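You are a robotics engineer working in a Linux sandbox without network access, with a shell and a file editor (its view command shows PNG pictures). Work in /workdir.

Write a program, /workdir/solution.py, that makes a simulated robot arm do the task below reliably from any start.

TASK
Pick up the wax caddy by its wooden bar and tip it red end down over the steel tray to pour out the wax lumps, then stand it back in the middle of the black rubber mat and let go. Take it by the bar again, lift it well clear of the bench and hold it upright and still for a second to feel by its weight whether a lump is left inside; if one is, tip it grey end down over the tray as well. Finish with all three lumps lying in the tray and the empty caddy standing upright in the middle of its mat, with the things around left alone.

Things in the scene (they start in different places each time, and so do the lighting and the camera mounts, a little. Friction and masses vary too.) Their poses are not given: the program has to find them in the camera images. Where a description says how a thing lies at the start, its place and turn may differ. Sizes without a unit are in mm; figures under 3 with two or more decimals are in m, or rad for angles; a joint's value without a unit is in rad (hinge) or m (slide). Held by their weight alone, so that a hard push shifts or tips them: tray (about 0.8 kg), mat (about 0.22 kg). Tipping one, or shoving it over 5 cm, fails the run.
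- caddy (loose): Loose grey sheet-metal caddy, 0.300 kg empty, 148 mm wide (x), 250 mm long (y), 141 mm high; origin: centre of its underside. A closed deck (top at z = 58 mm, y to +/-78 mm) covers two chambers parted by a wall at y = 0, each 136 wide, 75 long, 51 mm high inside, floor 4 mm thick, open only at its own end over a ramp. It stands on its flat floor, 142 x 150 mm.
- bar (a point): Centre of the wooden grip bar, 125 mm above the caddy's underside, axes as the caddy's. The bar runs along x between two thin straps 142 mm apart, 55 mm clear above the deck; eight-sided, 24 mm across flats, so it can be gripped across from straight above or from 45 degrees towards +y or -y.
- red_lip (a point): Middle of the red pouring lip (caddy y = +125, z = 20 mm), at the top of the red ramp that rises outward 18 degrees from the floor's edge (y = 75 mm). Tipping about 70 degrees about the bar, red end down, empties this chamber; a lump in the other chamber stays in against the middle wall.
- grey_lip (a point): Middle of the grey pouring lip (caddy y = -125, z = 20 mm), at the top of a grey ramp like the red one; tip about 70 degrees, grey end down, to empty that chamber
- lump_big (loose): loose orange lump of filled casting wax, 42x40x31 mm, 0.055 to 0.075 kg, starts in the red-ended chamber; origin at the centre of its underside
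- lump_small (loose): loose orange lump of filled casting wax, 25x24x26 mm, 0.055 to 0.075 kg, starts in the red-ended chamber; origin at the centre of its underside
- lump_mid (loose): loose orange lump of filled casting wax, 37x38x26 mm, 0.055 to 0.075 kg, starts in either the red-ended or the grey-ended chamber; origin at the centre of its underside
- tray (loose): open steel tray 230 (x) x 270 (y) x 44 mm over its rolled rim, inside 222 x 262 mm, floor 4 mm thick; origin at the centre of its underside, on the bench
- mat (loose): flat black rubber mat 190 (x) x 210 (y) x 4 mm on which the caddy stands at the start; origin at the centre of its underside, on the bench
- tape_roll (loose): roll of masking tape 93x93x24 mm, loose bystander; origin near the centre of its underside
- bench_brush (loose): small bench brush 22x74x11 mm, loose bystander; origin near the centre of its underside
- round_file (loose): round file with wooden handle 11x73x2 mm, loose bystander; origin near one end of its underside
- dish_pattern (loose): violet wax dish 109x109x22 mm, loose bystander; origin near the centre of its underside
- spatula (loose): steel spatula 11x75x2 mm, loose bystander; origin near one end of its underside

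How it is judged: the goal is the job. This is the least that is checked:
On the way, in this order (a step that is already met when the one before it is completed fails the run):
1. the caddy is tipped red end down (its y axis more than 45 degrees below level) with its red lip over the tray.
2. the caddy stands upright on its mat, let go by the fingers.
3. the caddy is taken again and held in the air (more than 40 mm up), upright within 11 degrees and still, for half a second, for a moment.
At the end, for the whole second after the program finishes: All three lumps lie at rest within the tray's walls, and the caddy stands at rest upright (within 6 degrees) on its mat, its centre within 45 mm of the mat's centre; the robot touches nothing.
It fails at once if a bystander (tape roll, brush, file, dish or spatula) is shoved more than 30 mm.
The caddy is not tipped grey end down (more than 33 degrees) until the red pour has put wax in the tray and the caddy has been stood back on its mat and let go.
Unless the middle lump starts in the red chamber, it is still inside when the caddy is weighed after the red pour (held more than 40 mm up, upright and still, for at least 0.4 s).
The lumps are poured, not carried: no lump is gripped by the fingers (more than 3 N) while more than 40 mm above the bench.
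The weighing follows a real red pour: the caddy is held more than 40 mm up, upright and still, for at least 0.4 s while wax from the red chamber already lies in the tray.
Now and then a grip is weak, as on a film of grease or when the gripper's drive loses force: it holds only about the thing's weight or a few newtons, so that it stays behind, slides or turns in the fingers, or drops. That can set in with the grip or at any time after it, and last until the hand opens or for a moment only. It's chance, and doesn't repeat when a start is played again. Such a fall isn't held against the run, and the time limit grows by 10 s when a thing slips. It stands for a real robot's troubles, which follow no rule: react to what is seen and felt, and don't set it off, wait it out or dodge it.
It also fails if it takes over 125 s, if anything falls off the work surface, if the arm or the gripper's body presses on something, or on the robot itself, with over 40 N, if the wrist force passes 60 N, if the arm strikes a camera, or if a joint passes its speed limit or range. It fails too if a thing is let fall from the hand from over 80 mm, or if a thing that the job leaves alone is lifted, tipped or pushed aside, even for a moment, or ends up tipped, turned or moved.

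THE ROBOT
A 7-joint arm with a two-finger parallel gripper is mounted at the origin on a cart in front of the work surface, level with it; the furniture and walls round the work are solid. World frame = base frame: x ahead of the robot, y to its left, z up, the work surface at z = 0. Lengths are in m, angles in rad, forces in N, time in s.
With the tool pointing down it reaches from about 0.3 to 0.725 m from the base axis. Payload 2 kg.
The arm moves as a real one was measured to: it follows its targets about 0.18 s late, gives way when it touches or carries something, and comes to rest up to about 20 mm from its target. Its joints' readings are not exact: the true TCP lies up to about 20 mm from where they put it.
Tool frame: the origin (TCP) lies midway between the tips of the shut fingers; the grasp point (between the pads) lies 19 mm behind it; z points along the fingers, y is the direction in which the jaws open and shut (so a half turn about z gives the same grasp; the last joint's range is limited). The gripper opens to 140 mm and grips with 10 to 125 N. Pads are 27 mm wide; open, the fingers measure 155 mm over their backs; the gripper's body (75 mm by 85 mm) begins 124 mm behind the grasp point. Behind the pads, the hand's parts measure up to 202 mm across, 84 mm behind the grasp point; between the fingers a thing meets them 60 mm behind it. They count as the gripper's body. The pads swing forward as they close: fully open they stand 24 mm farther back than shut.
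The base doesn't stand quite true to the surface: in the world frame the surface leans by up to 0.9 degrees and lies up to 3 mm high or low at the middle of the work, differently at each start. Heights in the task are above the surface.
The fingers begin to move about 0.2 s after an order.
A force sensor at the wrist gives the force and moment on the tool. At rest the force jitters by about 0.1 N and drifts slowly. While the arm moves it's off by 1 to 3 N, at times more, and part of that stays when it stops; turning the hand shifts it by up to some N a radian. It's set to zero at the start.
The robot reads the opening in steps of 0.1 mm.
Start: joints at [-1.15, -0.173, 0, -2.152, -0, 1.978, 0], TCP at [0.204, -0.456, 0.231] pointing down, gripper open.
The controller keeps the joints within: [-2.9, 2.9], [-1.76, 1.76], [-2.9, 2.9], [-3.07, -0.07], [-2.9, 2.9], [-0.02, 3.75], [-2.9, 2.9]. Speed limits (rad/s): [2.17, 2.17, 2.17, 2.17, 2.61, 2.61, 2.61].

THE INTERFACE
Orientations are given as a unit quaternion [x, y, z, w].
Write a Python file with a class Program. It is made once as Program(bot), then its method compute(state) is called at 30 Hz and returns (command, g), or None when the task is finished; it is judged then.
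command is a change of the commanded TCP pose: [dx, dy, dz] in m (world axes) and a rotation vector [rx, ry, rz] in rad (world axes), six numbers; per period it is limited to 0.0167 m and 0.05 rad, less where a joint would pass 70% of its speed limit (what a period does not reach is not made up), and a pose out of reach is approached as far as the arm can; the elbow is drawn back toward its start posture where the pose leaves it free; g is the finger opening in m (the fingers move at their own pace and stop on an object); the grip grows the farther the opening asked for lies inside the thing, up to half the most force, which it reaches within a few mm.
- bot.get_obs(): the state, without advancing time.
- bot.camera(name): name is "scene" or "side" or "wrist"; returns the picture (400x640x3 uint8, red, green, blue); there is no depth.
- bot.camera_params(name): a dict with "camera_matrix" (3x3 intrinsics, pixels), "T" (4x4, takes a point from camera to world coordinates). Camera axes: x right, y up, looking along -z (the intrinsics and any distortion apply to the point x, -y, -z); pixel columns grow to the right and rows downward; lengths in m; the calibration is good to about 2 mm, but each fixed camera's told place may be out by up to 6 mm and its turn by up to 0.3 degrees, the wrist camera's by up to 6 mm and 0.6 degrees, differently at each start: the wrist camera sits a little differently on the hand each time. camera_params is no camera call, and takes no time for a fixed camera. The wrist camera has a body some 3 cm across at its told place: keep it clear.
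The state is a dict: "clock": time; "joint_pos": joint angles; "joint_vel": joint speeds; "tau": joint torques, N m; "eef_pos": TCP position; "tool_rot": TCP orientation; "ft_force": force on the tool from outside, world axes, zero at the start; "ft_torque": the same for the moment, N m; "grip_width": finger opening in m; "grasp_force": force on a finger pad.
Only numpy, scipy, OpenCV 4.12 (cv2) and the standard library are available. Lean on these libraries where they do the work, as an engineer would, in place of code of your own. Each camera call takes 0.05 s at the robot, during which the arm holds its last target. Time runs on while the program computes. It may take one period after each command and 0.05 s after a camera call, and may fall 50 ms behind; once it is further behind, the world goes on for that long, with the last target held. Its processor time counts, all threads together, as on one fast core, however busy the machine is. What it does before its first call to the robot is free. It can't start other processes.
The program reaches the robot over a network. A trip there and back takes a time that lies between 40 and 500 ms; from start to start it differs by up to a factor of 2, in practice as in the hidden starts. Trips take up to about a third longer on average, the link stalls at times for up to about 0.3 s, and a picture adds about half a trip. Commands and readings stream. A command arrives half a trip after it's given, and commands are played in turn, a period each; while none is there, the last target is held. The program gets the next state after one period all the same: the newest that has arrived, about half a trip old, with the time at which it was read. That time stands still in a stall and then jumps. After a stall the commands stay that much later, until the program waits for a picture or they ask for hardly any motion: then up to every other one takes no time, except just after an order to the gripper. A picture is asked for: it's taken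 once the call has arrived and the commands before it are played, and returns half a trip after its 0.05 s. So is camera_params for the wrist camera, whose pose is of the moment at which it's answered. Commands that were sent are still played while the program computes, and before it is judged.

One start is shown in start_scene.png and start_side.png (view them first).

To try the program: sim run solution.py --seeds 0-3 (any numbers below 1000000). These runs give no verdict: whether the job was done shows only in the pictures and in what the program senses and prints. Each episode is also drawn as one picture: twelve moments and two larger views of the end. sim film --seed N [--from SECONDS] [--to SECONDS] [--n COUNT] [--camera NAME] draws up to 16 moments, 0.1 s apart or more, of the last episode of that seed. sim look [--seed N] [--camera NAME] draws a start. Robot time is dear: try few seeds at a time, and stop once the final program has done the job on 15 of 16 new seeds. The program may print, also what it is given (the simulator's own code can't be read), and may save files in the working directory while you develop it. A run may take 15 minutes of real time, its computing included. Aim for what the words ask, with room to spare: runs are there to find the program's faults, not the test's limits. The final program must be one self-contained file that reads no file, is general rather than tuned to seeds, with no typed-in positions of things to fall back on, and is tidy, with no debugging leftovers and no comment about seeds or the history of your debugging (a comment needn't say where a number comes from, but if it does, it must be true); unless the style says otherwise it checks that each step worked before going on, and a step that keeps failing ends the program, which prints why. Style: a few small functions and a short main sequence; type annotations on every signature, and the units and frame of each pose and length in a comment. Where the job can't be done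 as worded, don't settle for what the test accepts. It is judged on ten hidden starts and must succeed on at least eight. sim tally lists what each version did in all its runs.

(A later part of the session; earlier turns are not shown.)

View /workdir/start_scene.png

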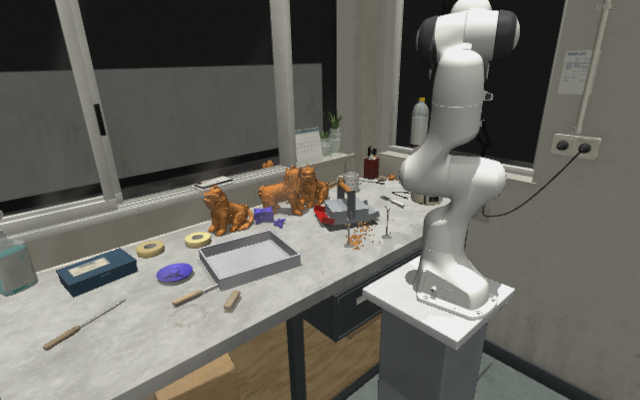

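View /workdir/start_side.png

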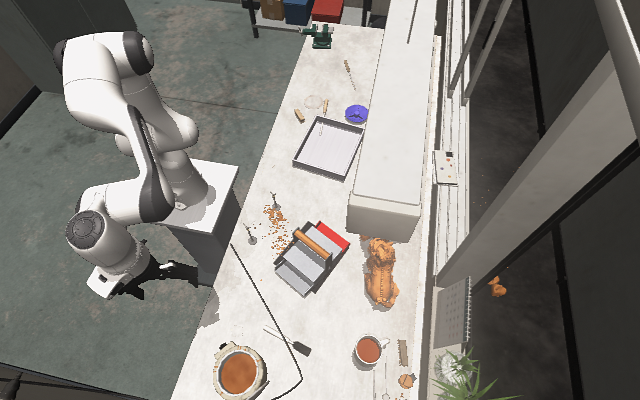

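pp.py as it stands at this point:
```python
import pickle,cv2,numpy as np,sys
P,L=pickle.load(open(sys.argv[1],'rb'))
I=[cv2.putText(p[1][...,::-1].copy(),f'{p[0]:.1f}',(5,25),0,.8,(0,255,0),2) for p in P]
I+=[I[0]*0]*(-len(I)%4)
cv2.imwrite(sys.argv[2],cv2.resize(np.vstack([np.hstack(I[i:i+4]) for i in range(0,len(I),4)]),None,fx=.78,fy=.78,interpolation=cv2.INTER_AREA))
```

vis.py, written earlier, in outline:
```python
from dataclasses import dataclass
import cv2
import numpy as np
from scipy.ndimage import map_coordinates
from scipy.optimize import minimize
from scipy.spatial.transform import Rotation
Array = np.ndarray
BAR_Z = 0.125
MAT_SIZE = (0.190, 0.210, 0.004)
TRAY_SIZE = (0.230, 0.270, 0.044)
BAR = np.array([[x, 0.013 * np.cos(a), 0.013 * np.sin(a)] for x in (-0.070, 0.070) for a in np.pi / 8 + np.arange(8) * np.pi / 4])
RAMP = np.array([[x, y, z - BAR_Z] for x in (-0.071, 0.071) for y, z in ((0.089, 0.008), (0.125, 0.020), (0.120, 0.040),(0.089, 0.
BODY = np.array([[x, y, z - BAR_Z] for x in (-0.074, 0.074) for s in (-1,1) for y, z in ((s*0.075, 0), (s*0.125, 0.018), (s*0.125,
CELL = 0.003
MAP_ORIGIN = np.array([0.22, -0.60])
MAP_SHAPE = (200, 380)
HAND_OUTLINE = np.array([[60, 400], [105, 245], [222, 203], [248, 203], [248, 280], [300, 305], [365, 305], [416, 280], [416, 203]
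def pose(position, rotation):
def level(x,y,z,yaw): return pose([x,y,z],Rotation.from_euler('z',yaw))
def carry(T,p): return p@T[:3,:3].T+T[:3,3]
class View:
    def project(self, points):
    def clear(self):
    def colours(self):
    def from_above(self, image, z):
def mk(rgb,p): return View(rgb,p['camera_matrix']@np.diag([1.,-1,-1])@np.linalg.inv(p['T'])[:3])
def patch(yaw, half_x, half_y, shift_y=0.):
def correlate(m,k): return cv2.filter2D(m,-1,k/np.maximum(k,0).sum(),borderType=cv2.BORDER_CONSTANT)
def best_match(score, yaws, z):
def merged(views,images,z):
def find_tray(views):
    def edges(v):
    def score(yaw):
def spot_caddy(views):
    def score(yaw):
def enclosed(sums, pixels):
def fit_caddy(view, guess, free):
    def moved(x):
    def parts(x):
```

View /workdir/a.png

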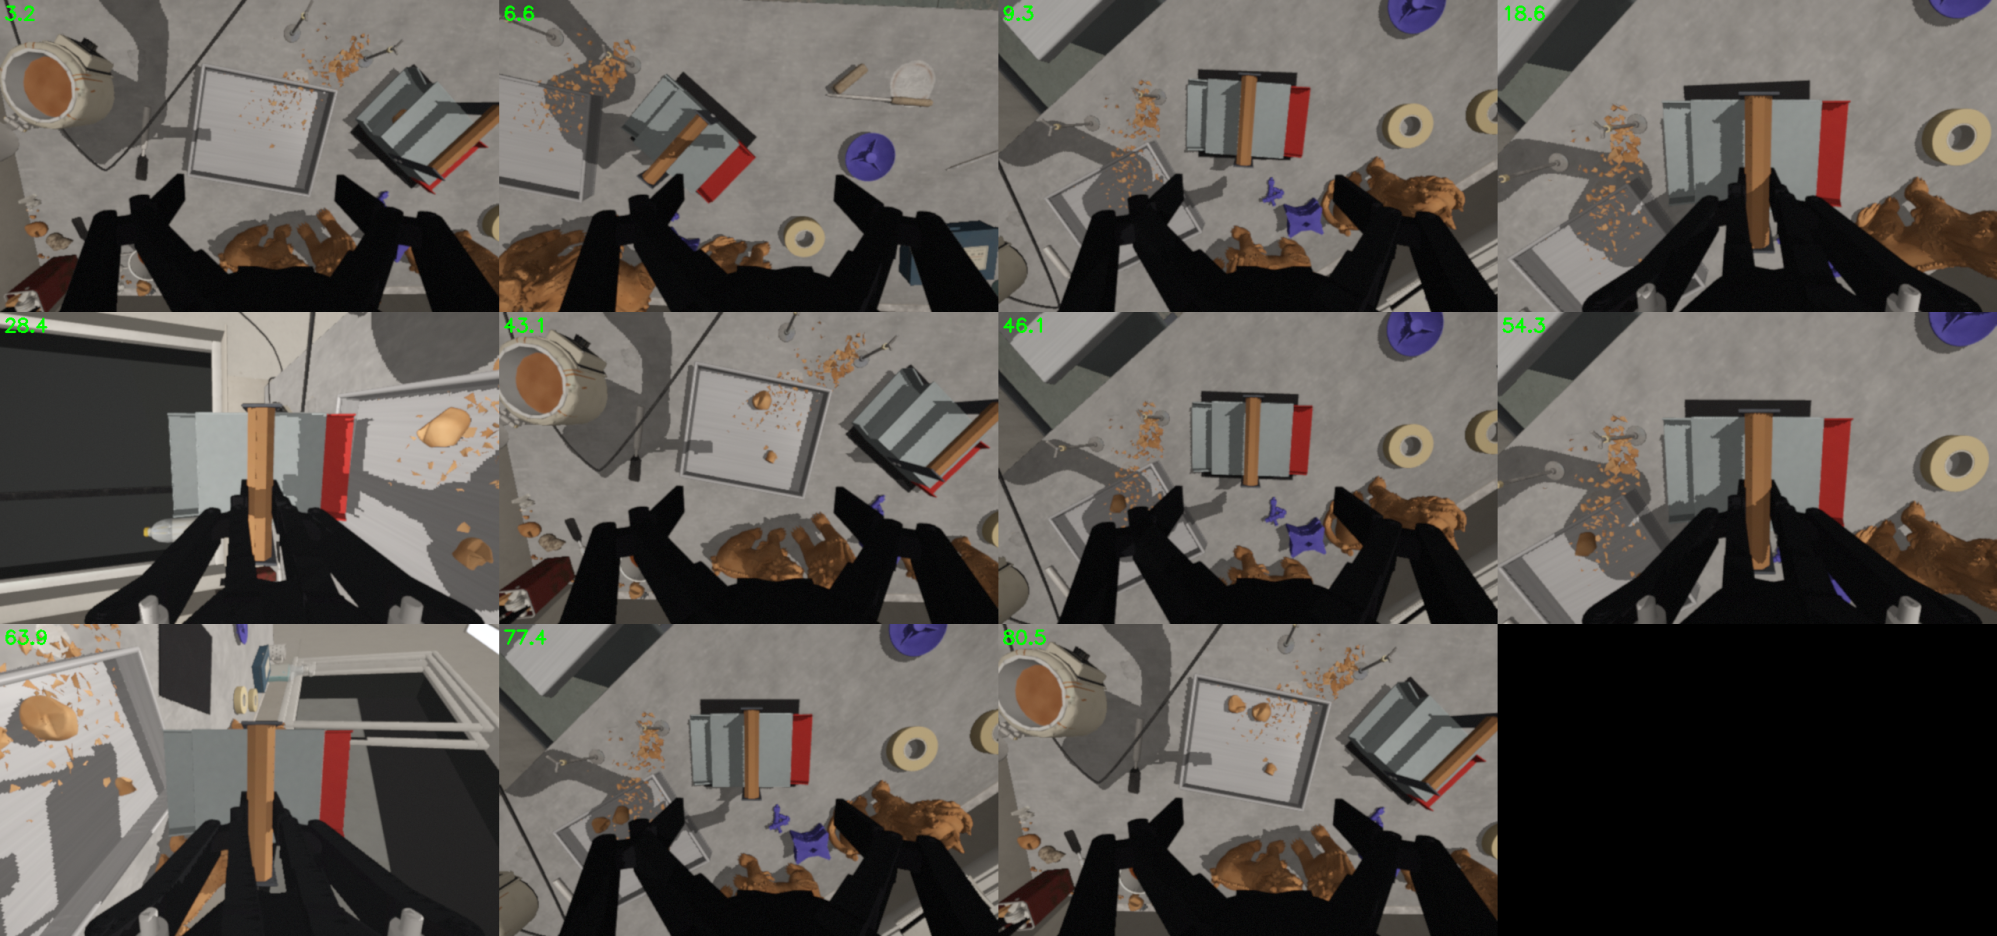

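```bash
cd /workdir; cat > an2.py <<'E'
import pickle,cv2,numpy as np,glob
np.set_printoptions(precision=3,suppress=True,linewidth=200)
D=[pickle.load(open(f,'rb')) for f in sorted(glob.glob('data/s*.pkl'))]
def ray(p,uv):
    K=p['camera_matrix'];d=np.array([(uv[0]-K[0,2])/K[0,0],-(uv[1]-K[1,2])/K[1,1],-1]);d=p['T'][:3,:3]@d;return p['T'][:3,3],d/np.linalg.norm(d)
P=D[0][0]
def plane(p,a,b):
    c,d=ray(p,a);_,e=ray(p,b);n=np.cross(d,e);return n,n@c
n,k=plane(P[3][2],(165,40),(60,205))
for uv in ((343,12),(300,65),(250,122),(200,185),(165,220)):
    c,d=ray(P[2][2],uv);print(c+d*(k-n@c)/(n@d))
cv2.imwrite('a.png',np.vstack([np.hstack([cv2.resize(D[i][0][1][1][200:400,160:400,::-1],None,fx=4,fy=4,interpolation=cv2.INTER_CUBIC),cv2.resize(D[i][0][0][1][120:320,340:580,::-1],None,fx=4,fy=4,interpolation=cv2.INTER_CUBIC)]) for i in (2,)]))
E
python3 an2.py; sim film --seed 5 --from 25.5 --to 30 --n 4 --camera side;  python3 pp.py data/r21003_1300.pkl b.png
```

View /workdir/a.png

View /workdir/b.png

```text
[ 0.294 -0.252  0.13 ]
[ 0.348 -0.306  0.113]
[ 0.417 -0.383  0.079]
[ 0.514 -0.477  0.051]
[ 0.589 -0.572 -0.001]
picture: /workdir/pics/part_0_5.png
```

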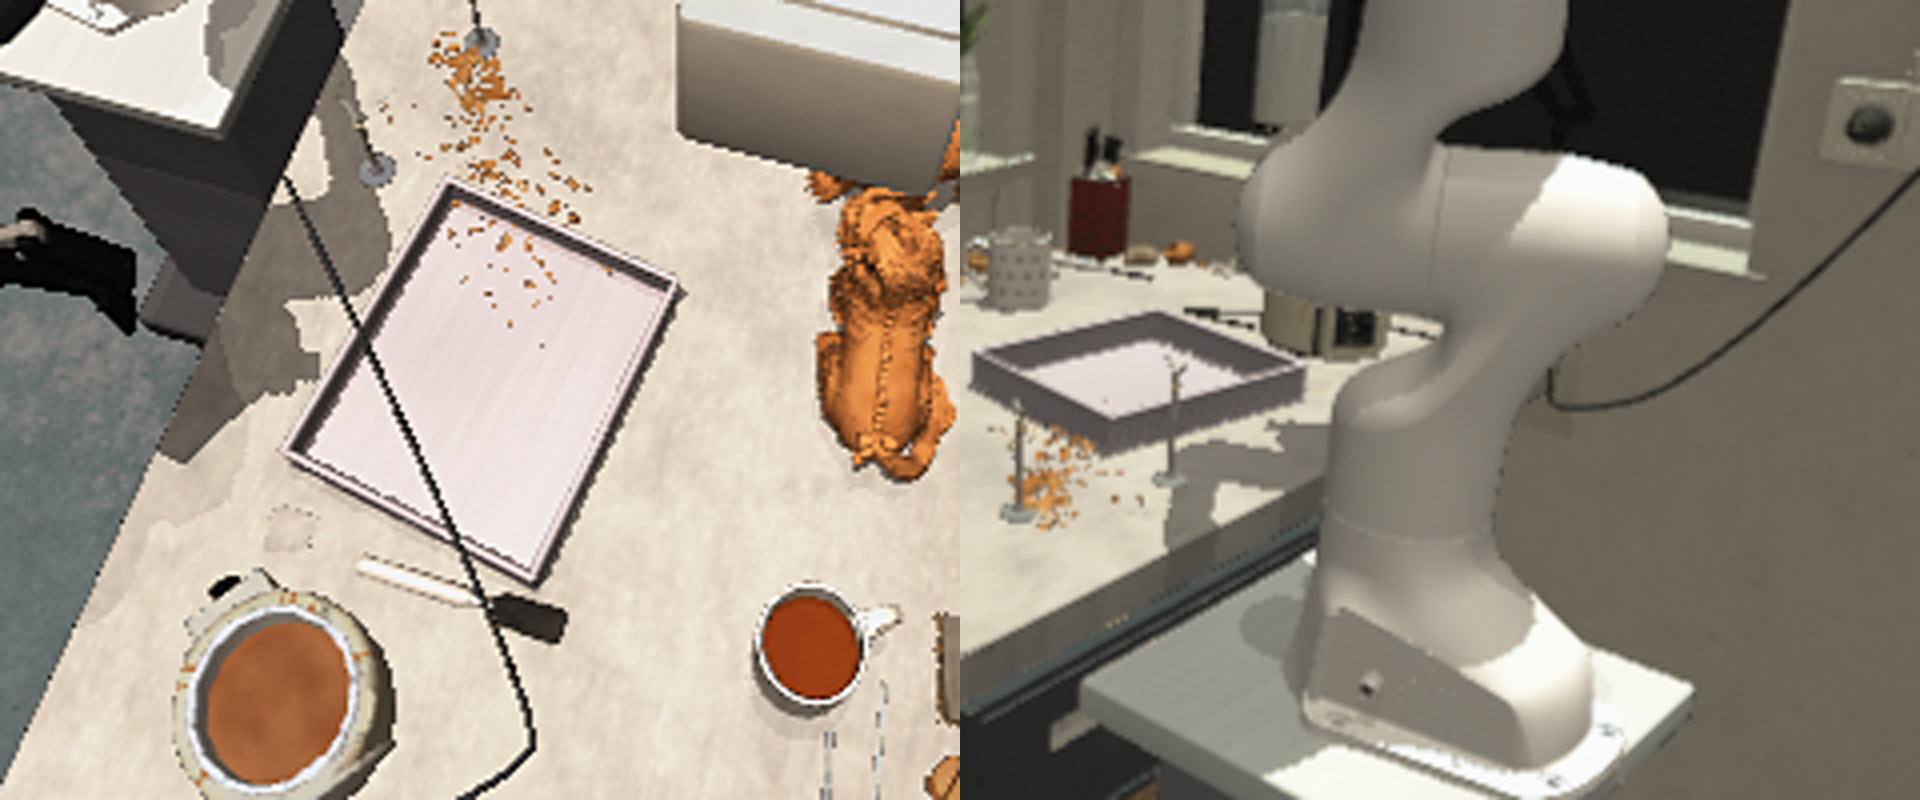

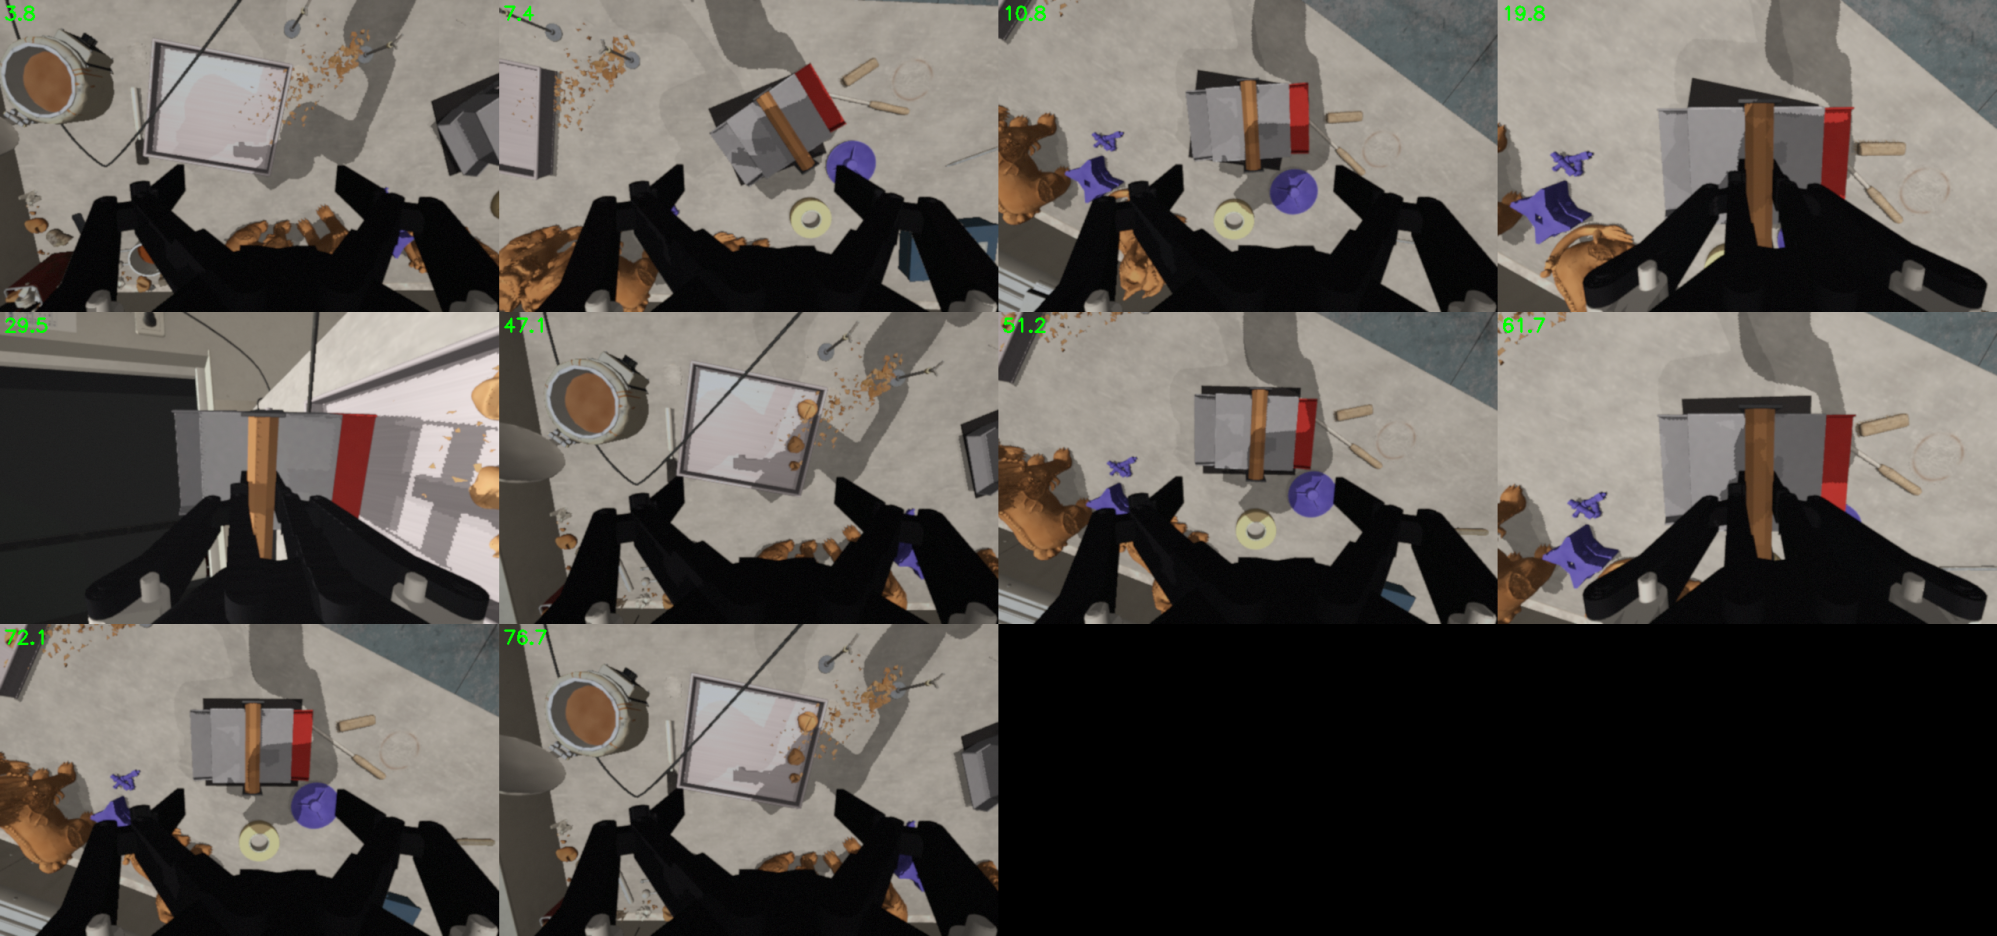

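```bash
cd /workdir; cat > an3.py <<'E'
import pickle,cv2,numpy as np,glob
from vis import mk
from scipy.ndimage import map_coordinates
from scipy.optimize import minimize
np.set_printoptions(precision=3,suppress=True,linewidth=200)
D=[pickle.load(open(f,'rb')) for f in sorted(glob.glob('data/s*.pkl'))]
for P,L in D:
    V=[mk(P[k][1],P[k][2]) for k in (1,2,3)]
    M=[]
    for v in V:
        g=np.log(v.rgb.max(2).astype(np.float32)+10);M.append(cv2.GaussianBlur(np.minimum(cv2.morphologyEx(g,cv2.MORPH_BLACKHAT,np.ones((7,7))),.8),(0,0),1))
    out=[]
    for x in (.31,.36,.41,.46,.51):
        y,z=np.mgrid[-.6:-.15:.002,-.01:.35:.002];S=0
        for v,m in zip(V,M):
            s=0
            for d in np.linspace(-.015,.015,5):
                uv=v.project(np.c_[np.full(y.size,x+d),y.ravel()-d,z.ravel()-.3*d]);s=s+map_coordinates(m,uv.T[::-1],order=1)/5
            S=S+np.log(s+.03)
        i=S.argmax();out.append([x,y.ravel()[i],z.ravel()[i]])
    print(np.array(out).ravel())
P=D[2][0];v=mk(P[0][1],P[0][2]);print(v.project(np.array(out)))
E
python3 an3.py
```

View /workdir/pics/part_0_5.png

```text
[ 0.31  -0.268  0.126  0.36  -0.318  0.108  0.41  -0.37   0.086  0.46  -0.422  0.068  0.51  -0.476  0.048]
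[ 0.31  -0.27   0.138  0.36  -0.32   0.12   0.41  -0.378  0.09   0.46  -0.428  0.074  0.51  -0.482  0.054]
[ 0.31  -0.27   0.136  0.36  -0.32   0.118  0.41  -0.374  0.094  0.46  -0.414  0.128  0.51  -0.462  0.078]
[ 0.31  -0.27   0.136  0.36  -0.318  0.122  0.41  -0.37   0.102  0.46  -0.42   0.086  0.51  -0.482  0.05 ]
[ 0.31  -0.27   0.14   0.36  -0.32   0.122  0.41  -0.372  0.102  0.46  -0.424  0.082  0.51  -0.474  0.068]
[ 0.31  -0.272  0.134  0.36  -0.32   0.118  0.41  -0.156  0.04   0.46  -0.416  0.108  0.51  -0.462  0.074]
[[414.826 199.621]
 [410.889 197.722]
 [373.464 223.232]
 [404.389 189.618]
 [400.853 192.243]]
```

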